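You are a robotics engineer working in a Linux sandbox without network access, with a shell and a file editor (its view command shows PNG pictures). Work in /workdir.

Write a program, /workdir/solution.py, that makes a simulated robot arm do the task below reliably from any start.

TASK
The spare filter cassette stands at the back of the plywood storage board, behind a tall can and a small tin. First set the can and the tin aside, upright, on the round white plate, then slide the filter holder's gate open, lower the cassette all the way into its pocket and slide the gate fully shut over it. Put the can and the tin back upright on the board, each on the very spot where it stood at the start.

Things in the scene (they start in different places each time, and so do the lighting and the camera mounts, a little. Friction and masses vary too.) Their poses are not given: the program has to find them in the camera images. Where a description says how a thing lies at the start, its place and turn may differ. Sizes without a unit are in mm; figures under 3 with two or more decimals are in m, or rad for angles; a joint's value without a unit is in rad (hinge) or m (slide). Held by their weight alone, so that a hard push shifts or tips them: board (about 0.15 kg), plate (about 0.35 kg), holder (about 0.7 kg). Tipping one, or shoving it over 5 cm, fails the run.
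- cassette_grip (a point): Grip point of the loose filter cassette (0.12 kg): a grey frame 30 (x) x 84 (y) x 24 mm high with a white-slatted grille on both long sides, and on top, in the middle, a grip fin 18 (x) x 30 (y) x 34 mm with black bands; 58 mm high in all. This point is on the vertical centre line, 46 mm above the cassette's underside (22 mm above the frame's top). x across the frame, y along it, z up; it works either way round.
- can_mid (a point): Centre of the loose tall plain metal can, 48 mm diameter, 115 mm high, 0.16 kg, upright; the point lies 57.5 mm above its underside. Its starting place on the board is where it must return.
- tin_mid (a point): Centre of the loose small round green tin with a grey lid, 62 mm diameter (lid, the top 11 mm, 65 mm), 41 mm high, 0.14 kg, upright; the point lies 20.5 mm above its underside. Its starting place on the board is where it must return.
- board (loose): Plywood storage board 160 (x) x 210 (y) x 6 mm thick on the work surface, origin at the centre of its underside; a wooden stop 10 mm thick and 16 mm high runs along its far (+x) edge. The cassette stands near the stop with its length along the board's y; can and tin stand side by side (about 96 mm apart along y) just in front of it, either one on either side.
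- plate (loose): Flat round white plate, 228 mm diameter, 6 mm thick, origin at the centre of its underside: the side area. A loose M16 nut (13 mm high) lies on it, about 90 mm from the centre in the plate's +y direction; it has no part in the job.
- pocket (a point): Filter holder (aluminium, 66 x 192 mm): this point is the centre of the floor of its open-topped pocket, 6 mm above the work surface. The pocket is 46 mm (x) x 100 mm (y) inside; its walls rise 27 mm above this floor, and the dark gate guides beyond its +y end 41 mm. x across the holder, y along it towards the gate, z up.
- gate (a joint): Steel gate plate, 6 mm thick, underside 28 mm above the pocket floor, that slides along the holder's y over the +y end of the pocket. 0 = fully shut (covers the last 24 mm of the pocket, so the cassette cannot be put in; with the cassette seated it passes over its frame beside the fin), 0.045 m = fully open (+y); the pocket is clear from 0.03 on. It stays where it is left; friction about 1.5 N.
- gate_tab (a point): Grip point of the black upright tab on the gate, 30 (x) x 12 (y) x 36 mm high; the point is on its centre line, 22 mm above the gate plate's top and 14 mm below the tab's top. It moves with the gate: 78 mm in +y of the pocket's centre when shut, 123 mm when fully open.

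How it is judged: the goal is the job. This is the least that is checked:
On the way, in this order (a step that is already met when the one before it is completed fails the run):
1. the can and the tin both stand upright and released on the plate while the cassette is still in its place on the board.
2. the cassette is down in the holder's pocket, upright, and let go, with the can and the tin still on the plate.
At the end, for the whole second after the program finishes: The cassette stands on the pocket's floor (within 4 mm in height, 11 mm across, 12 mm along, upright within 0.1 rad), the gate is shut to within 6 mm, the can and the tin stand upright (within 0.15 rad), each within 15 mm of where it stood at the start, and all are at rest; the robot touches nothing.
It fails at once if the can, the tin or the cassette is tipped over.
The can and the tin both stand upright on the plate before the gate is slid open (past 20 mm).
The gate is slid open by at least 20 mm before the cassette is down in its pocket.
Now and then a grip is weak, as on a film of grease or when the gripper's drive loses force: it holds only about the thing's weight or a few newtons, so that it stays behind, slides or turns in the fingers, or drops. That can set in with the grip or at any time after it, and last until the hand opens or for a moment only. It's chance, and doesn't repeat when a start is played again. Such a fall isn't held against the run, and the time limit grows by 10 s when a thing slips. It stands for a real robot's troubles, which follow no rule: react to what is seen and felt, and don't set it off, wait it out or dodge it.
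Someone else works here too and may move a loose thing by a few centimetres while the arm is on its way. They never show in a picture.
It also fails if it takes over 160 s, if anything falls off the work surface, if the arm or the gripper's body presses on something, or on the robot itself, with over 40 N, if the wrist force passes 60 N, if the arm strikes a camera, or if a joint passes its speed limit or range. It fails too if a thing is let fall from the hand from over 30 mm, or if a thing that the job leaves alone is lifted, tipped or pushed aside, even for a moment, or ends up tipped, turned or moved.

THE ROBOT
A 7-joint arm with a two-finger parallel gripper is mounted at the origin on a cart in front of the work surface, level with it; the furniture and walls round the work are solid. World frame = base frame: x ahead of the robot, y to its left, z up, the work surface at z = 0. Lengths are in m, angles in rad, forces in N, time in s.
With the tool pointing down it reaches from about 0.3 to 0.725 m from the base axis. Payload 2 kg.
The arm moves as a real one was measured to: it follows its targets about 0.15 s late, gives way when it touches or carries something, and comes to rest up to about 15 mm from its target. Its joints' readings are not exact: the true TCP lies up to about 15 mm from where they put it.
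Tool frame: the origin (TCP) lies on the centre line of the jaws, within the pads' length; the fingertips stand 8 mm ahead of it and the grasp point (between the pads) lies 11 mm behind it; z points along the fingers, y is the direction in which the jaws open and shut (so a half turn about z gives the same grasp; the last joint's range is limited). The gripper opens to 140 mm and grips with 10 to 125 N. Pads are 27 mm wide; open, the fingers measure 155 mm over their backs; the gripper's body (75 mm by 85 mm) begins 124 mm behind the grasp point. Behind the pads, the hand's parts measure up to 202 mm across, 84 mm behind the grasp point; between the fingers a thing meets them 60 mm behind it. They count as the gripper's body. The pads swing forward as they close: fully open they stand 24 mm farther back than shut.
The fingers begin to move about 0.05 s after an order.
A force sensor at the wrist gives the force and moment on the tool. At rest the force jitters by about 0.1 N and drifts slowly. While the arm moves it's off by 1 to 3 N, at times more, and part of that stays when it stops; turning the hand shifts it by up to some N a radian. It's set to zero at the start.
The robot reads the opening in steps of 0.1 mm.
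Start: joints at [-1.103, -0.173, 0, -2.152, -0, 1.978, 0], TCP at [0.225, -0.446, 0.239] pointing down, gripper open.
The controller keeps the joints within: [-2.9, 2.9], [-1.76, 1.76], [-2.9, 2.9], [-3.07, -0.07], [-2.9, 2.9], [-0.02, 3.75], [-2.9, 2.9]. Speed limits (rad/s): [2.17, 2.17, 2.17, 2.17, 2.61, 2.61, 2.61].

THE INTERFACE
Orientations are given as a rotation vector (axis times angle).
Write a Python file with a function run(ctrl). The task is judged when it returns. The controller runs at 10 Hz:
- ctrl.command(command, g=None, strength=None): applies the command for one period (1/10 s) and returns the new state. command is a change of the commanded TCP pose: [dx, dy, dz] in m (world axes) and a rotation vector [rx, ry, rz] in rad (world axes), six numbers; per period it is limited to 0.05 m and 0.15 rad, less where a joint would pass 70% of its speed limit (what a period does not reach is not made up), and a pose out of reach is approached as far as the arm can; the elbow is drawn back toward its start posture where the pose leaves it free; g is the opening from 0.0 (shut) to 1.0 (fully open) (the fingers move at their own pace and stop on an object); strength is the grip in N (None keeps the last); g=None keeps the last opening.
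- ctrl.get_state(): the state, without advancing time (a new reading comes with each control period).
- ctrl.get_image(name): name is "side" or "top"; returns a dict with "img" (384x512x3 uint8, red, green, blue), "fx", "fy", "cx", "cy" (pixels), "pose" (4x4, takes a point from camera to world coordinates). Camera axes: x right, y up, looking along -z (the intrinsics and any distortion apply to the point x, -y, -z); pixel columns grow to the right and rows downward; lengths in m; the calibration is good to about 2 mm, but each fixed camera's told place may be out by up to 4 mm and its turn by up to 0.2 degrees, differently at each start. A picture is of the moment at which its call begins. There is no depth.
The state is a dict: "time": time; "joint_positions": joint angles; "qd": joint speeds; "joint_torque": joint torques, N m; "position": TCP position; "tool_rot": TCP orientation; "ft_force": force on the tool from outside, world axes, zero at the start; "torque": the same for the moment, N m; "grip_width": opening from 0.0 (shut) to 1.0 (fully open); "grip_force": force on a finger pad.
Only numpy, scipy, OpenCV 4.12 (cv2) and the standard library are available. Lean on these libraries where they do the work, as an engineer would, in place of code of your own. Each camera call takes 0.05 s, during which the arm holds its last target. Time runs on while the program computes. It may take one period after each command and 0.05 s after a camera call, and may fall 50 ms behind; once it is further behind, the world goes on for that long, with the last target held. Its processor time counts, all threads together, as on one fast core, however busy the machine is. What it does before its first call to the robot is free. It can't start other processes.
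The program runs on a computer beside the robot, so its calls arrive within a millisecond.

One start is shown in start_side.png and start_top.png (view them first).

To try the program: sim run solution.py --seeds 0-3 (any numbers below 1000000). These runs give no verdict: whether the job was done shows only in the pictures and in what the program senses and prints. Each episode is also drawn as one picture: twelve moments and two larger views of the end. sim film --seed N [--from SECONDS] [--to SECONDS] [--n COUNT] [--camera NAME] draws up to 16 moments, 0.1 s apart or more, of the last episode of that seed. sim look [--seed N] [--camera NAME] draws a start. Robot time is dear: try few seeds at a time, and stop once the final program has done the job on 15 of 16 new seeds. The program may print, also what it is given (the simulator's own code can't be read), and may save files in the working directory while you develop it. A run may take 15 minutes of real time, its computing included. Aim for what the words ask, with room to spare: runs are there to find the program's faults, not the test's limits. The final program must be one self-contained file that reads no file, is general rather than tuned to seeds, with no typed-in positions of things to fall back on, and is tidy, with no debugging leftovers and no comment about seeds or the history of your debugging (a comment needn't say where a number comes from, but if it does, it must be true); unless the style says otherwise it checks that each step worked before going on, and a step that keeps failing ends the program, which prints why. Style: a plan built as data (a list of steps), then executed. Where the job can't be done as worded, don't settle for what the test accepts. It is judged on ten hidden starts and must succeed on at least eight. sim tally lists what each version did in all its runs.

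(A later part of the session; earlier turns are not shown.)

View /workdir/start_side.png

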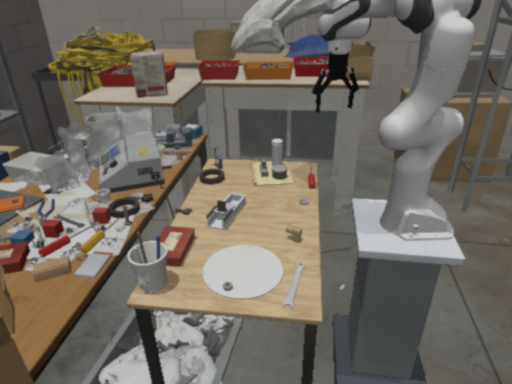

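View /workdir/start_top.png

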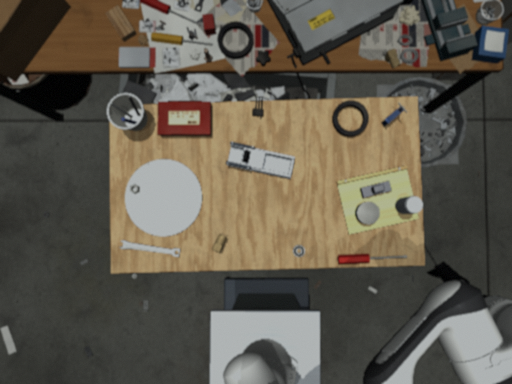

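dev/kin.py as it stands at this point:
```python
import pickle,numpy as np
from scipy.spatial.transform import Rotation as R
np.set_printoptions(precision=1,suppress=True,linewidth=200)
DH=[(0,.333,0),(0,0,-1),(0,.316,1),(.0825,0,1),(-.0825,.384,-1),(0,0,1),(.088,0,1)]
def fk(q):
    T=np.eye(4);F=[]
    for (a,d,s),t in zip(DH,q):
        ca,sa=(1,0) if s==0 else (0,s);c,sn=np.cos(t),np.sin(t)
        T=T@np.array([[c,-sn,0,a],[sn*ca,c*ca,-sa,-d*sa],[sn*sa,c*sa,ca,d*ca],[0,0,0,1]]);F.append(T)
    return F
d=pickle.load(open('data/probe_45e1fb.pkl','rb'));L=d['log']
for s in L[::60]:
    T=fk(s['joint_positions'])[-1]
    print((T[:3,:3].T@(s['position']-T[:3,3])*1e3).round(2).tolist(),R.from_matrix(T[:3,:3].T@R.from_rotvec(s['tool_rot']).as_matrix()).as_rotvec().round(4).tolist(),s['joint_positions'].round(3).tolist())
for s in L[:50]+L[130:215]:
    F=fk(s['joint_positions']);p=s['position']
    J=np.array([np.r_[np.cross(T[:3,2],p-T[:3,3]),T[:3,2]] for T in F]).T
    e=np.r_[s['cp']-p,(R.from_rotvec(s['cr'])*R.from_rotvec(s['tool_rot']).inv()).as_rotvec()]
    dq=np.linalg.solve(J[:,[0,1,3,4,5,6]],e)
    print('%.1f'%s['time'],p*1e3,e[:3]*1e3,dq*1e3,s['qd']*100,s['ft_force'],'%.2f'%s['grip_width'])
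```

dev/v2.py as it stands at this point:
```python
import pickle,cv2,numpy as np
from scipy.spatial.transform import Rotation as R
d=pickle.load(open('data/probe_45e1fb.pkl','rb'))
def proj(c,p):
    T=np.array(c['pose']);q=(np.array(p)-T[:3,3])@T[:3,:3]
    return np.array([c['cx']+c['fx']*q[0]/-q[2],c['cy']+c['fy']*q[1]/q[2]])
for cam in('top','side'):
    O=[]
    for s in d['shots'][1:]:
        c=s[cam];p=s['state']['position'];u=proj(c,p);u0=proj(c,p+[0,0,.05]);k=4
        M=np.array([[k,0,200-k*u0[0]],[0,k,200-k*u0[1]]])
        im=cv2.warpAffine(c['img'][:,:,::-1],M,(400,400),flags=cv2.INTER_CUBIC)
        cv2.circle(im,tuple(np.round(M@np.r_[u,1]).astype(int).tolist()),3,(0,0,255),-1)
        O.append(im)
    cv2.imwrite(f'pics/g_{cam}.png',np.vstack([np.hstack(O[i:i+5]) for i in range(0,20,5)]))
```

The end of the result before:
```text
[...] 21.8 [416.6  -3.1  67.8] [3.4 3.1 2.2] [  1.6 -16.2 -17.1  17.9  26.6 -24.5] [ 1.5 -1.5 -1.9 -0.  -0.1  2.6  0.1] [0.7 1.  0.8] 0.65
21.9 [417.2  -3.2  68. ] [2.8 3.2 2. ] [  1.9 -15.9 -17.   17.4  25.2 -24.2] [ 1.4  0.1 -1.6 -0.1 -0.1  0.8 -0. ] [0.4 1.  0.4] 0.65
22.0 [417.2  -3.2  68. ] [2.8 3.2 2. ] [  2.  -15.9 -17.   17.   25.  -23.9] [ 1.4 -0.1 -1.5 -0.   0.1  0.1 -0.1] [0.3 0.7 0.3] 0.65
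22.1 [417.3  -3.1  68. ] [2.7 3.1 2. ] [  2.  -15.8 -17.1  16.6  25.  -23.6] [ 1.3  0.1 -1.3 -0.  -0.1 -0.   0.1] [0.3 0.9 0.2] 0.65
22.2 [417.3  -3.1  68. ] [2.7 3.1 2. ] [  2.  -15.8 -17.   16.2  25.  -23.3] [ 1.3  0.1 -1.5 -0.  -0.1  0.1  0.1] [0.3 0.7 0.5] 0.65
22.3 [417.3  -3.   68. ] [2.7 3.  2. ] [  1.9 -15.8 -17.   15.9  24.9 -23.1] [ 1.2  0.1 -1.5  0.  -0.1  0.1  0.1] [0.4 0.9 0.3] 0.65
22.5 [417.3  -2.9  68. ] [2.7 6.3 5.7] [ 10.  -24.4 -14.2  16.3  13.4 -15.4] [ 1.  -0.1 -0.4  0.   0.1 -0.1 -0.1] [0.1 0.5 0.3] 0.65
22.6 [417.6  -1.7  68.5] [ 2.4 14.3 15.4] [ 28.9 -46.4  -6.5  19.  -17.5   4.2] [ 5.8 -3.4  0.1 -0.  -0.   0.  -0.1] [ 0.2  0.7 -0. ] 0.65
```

```bash
cd /workdir; cat > dev/ident.py <<'E'
import pickle,numpy as np
from scipy.spatial.transform import Rotation as R
from scipy.optimize import least_squares
np.set_printoptions(precision=3,suppress=True,linewidth=200)
exec(open('dev/kin.py').read().split("d=pickle")[0].split("linewidth=200)")[1])
d=pickle.load(open('data/probe_45e1fb.pkl','rb'));L=d['log']
E=[];V=[];A=[];JJ=[]
for a,s,b in zip(L,L[1:],L[2:]):
    if abs(b['time']-a['time']-.2)>.01: continue
    F=fk(s['joint_positions']);p=s['position']
    J=np.array([np.r_[np.cross(T[:3,2],p-T[:3,3]),T[:3,2]] for T in F]).T
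    E.append(np.r_[s['cp']-p,(R.from_rotvec(s['cr'])*R.from_rotvec(s['tool_rot']).inv()).as_rotvec()]);JJ.append(J);V.append(s['qd']);A.append((b['qd']-a['qd'])/.2)
E,V,A,JJ=map(np.array,(E,V,A,JJ))
# cartesian error explained by per-joint lag, inertia and friction
m=np.abs(V[:,[1,3,5]]).min(1)>.02
dq=np.einsum('nij,nj->ni',np.linalg.pinv(JJ),E)
for j in range(7):
    m=np.abs(V[:,j])>.02
    X=np.c_[V[m,j],np.sign(V[m,j]),A[m,j],np.ones(m.sum())]
    c=np.linalg.lstsq(X,dq[m,j],rcond=None)[0];print(j,m.sum(),c,np.std(dq[m,j]-X@c).round(4))
E
python3 dev/ident.py
```

```text
0 254 [ 0.125 -0.003  0.01   0.   ] 0.0045
1 102 [ 0.162  0.021  0.022 -0.006] 0.0102
2 222 [ 0.2   -0.007  0.002  0.   ] 0.0062
3 114 [ 0.197  0.016  0.015 -0.001] 0.012
4 22 [0.111 0.019 0.012 0.007] 0.0047
5 83 [ 0.166  0.029  0.015 -0.002] 0.0104
6 216 [ 0.191  0.015  0.011 -0.   ] 0.0091
```

```bash
cd /workdir; cat > dev/probe2.py <<'E'
import numpy as np, pickle, hashlib
from scipy.spatial.transform import Rotation as R
DH=[(0,.333,0),(0,0,-1),(0,.316,1),(.0825,0,1),(-.0825,.384,-1),(0,0,1),(.088,0,1)]
def fk(q):
    T=np.eye(4);F=[]
    for (a,d,s),t in zip(DH,q):
        ca,sa=(1,0) if s==0 else (0,s);c,sn=np.cos(t),np.sin(t)
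        T=T@np.array([[c,-sn,0,a],[sn*ca,c*ca,-sa,-d*sa],[sn*sa,c*sa,ca,d*ca],[0,0,0,1]]);F.append(T)
    return F
def down(yaw,tilt=0,p=None):
    r=R.from_euler('z',yaw)*R.from_euler('x',np.pi)
    if tilt:
        u=np.array([p[1],-p[0],0]);r=R.from_rotvec(tilt*u/np.linalg.norm(u))*r
    return r
FR=np.array([.002,.011,.002,.011,.015,.019,.014])
def diff(a,b): return np.r_[a[0]-b[0],(a[1]*b[1].inv()).as_rotvec()]
def run(ctrl):
    log=[];shots=[]
    S=dict(s=ctrl.get_state())
    pose=lambda s:(s['position'].copy(),R.from_rotvec(s['tool_rot']))
    S.update(cmd=pose(S['s']),refs=[pose(S['s'])]*3,I=np.zeros(6),f=np.zeros(7))
    def step(p,r,g=None):
        s=S['s'];F=fk(s['joint_positions'])
        J=np.array([np.r_[np.cross(T[:3,2],s['position']-T[:3,3]),T[:3,2]] for T in F]).T
        refs=S['refs'];now=pose(s)
        e=.3*diff(refs[-2],now)+.7*diff(refs[-3],now)
        v=diff((p,r),refs[-1]);Ji=np.linalg.pinv(J)
        slow=np.linalg.norm(diff((p,r),refs[-3])*[1,1,1,.3,.3,.3])<.025
        S['f']=np.clip(S['f']+Ji@(v+.35*e*slow)/.004,-1,1)
        if slow: S['I']=np.clip(S['I']+.25*e,-np.r_[[.015]*3,[.04]*3],np.r_[[.015]*3,[.04]*3])
        else: S['I']*=.7
        o=S['I']+J@(FR*S['f'])
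        c=(p+o[:3],R.from_rotvec(o[3:])*r)
        S['s']=s=ctrl.command(diff(c,S['cmd']),g=g);S['cmd']=c;refs.append((p.copy(),r))
        log.append(dict(s,cp=c[0],cr=c[1].as_rotvec(),rp=p.copy(),rr=r.as_rotvec()));return s
    def shot():
        shots.append(dict(top=ctrl.get_image('top'),side=ctrl.get_image('side'),state=ctrl.get_state()))
    def move(p,yaw,tilt,g,v=0.25):
        p=np.array(p,float);p0,r0=S['refs'][-1];rv=(down(yaw,tilt,p)*r0.inv()).as_rotvec()
        n=int(max(np.linalg.norm(p-p0)/v,np.linalg.norm(rv)/0.8,0.4)*15)+1
        for i in range(1,n+1):
            t=i/n;t=t*t*(3-2*t)
            step(p0+(p-p0)*t,R.from_rotvec(rv*t)*r0,g)
        E=[]
        for i in range(8):
            s=step(*S['refs'][-1],g);e=diff(S['refs'][-1],pose(s));E.append('%.1f/%d'%(np.linalg.norm(e[:3])*1e3,np.linalg.norm(e[3:])*1e3))
        print(p,yaw,tilt,E,s['joint_positions'].round(2))
        shot()
    shot()
    h=-np.pi/2
    for a in [((.46,-.3,.2),0,0,.65),((.46,-.3,.15),0,0,.65),((.5,-.3,.16),-.5,.55,.65),((.6,0,.16),0,.55,.65),((.56,0,.16),0,0,.65),((.56,0,.16),h,0,.45),((.46,.3,.2),h,0,.45),((.46,.3,.15),h,0,.45),((.46,.3,.16),0,0,.65),((.5,.3,.16),.5,.55,.65),((.5,.3,.16),-.8,.55,.3),((.6,0,.16),-.8,.55,.3),((.5,-.3,.16),-1.3,.55,.3),((.46,-.3,.16),h,0,.45)]:
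        move(*a)
    name=hashlib.md5(np.asarray(shots[0]["top"]["pose"]).tobytes()).hexdigest()[:6]
    pickle.dump(dict(log=log,shots=shots),open(f'data/probe2_{name}.pkl','wb'))
E
time sim run dev/probe2.py --seeds 10-11; sed -i 's/data\/probe_45e1fb/data\/probe2_122836/; s/range(0,20,5)/range(0,15,5)/; s/\[1:\]/[0:]/' dev/v2.py; python3 dev/v2.py
```

View /workdir/pics/g_top.png

View /workdir/pics/g_side.png

```text
seed 10: ran (38.98 s, 0.17 s of it while the program computed)
  peaks (forces smoothed over 0.04 s; joint_speed as a share of its limit): {'wrist_N': 1.54, 'joint_speed': 0.46}
  printed:
    [ 0.46 -0.3   0.2 ] 0 0 ['2.6/14', '2.6/3', '4.7/8', '5.6/9', '4.8/9', '2.9/10', '1.4/8', '1.9/5'] [-0.73  0.    0.15 -2.05 -0.    2.05 -0.58]
    [ 0.46 -0.3   0.15] 0 0 ['7.5/20', '2.4/6', '8.0/14', '12.1/21', '10.8/19', '4.3/9', '6.2/6', '11.0/15'] [-0.67  0.05  0.1  -2.14 -0.01  2.18 -0.57]
    [ 0.5  -0.3   0.16] -0.5 0.55 ['4.3/19', '3.0/10', '1.9/4', '2.1/5', '2.1/7', '1.7/7', '1.1/5', '1.4/3'] [-0.63 -0.17  0.11 -2.65  0.07  3.03 -0.1 ]
    [0.6  0.   0.16] 0 0.55 ['2.7/8', '4.2/4', '5.4/11', '4.1/16', '1.7/15', '2.9/13', '5.0/13', '5.3/8'] [-0.15 -0.12  0.17 -2.59  0.1   3.02 -0.07]
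    [0.56 0.   0.16] 0 0 ['3.5/26', '3.8/11', '3.1/5', '1.9/4', '1.0/4', '1.6/2', '2.6/2', '2.7/2'] [-0.1   0.07  0.1  -2.06 -0.01  2.14  0.01]
    [0.56 0.   0.16] -1.5707963267948966 0 ['1.0/6', '1.3/7', '1.3/8', '0.6/7', '0.6/6', '0.9/5', '1.1/5', '1.1/4'] [-0.02  0.07  0.02 -2.07 -0.    2.15  1.58]
    [0.46 0.3  0.2 ] -1.5707963267948966 0 ['4.7/7', '2.7/5', '3.2/2', '4.1/1', '3.1/2', '1.2/2', '0.3/2', '0.8/1'] [ 0.39  0.    0.19 -2.05 -0.    2.05  2.15]
    [0.46 0.3  0.15] -1.5707963267948966 0 ['7.4/22', '1.7/5', '6.1/9', '10.3/16', '10.3/16', '5.7/9', '4.3/4', '9.0/13'] [ 0.46  0.05  0.12 -2.14 -0.01  2.18  2.15]
    [0.46 0.3  0.16] 0 0 ['2.2/12', '4.8/10', '8.6/16', '8.3/16', '4.1/10', '2.7/5', '5.5/9', '4.7/8'] [ 0.52  0.04  0.06 -2.11  0.    2.15  0.57]
    [0.5  0.3  0.16] 0.5 0.55 ['5.7/21', '4.2/11', '2.2/6', '1.7/4', '1.8/4', '1.5/3', '0.9/1', '1.5/1'] [ 0.59 -0.17 -0.06 -2.65 -0.04  3.03  0.07]
    [0.5  0.3  0.16] -0.8 0.55 ['2.8/5', '1.9/5', '5.3/13', '6.4/14', '5.4/13', '0.3/4', '6.1/7', '8.0/13'] [ 0.4  -0.17  0.16 -2.63  0.11  3.02  1.25]
    [0.6  0.   0.16] -0.8 0.55 ['2.4/4', '1.2/5', '2.4/7', '3.4/9', '3.5/9', '2.6/6', '1.5/3', '1.5/3'] [ 0.12 -0.12 -0.14 -2.59 -0.08  3.03  0.86]
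    [ 0.5  -0.3   0.16] -1.3 0.55 ['1.8/6', '1.5/3', '4.3/8', '6.3/12', '5.3/12', '2.3/8', '4.6/8', '6.5/8'] [-0.4  -0.17 -0.17 -2.64 -0.14  3.03  0.86]
    [ 0.46 -0.3   0.16] -1.5707963267948966 0 ['4.7/19', '4.5/7', '3.1/4', '2.5/4', '2.1/5', '2.1/3', '2.9/3', '3.0/4'] [-0.48  0.04 -0.1  -2.1   0.    2.15  0.99]
seed 11: ran (38.8 s)
  peaks (forces smoothed over 0.04 s; joint_speed as a share of its limit): {'wrist_N': 1.53, 'joint_speed': 0.46}
  printed:
    [ 0.46 -0.3   0.2 ] 0 0 ['2.6/14', '2.6/3', '4.7/8', '5.6/9', '4.8/9', '2.9/10', '1.4/8', '1.9/5'] [-0.73  0.    0.15 -2.05 -0.    2.05 -0.58]
    [ 0.46 -0.3   0.15] 0 0 ['7.5/20', '2.4/6', '8.0/14', '12.1/21', '10.8/19', '4.3/9', '6.2/6', '11.0/15'] [-0.67  0.05  0.1  -2.14 -0.01  2.18 -0.57]
    [ 0.5  -0.3   0.16] -0.5 0.55 ['4.3/19', '3.0/10', '1.9/4', '2.1/5', '2.1/7', '1.6/7', '1.1/5', '1.4/3'] [-0.63 -0.17  0.11 -2.65  0.07  3.03 -0.1 ]
    [0.6  0.   0.16] 0 0.55 ['2.7/8', '4.2/4', '5.4/11', '4.1/16', '1.7/15', '2.9/13', '5.0/13', '5.3/8'] [-0.15 -0.12  0.17 -2.59  0.1   3.02 -0.07]
    [0.56 0.   0.16] 0 0 ['3.5/26', '3.8/11', '3.1/5', '1.9/5', '1.0/5', '1.6/2', '2.6/2', '2.7/2'] [-0.1   0.07  0.1  -2.06 -0.01  2.14  0.01]
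    [0.56 0.   0.16] -1.5707963267948966 0 ['1.0/6', '1.3/7', '1.3/8', '0.5/7', '0.6/6', '0.9/6', '1.1/5', '1.1/3'] [-0.02  0.07  0.02 -2.07 -0.    2.15  1.58]
    [0.46 0.3  0.2 ] -1.5707963267948966 0 ['4.6/7', '2.7/5', '3.2/2', '4.1/1', '3.0/2', '1.2/2', '0.3/2', '0.8/1'] [ 0.39  0.    0.19 -2.05 -0.    2.05  2.15]
    [0.46 0.3  0.15] -1.5707963267948966 0 ['7.4/22', '1.7/5', '6.1/9', '10.3/16', '10.3/16', '5.7/9', '4.3/4', '9.0/13'] [ 0.46  0.05  0.12 -2.14 -0.01  2.18  2.15]
    [0.46 0.3  0.16] 0 0 ['2.2/12', '4.8/10', '8.6/16', '8.3/16', '4.1/10', '2.7/5', '5.5/9', '4.7/8'] [ 0.52  0.04  0.06 -2.11  0.    2.15  0.57]
    [0.5  0.3  0.16] 0.5 0.55 ['5.7/21', '4.2/11', '2.2/6', '1.7/4', '1.8/4', '1.5/3', '0.9/1', '1.5/1'] [ 0.59 -0.17 -0.06 -2.65 -0.04  3.03  0.07]
    [0.5  0.3  0.16] -0.8 0.55 ['2.8/5', '1.9/5', '5.4/13', '6.4/14', '5.4/13', '0.3/4', '6.1/7', '8.1/13'] [ 0.4  -0.17  0.16 -2.63  0.11  3.02  1.25]
    [0.6  0.   0.16] -0.8 0.55 ['2.4/4', '1.2/5', '2.4/7', '3.4/9', '3.5/9', '2.7/7', '1.5/3', '1.5/3'] [ 0.12 -0.12 -0.14 -2.59 -0.08  3.03  0.86]
    [ 0.5  -0.3   0.16] -1.3 0.55 ['1.7/6', '1.6/3', '4.4/8', '6.4/12', '5.3/12', '2.2/8', '4.8/8', '6.6/8'] [-0.4  -0.17 -0.17 -2.64 -0.14  3.03  0.86]
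    [ 0.46 -0.3   0.16] -1.5707963267948966 0 ['4.7/19', '4.5/7', '3.1/4', '2.5/4', '2.1/5', '2.1/3', '2.9/3', '3.0/4'] [-0.48  0.04 -0.1  -2.1   0.    2.15  0.99]
seed 10 drawn, picture: /workdir/pics/film_19_10.png
seed 11 drawn, picture: /workdir/pics/film_19_11.png
2 run

real	2m7.839s
user	0m0.045s
sys	0m0.012s
```

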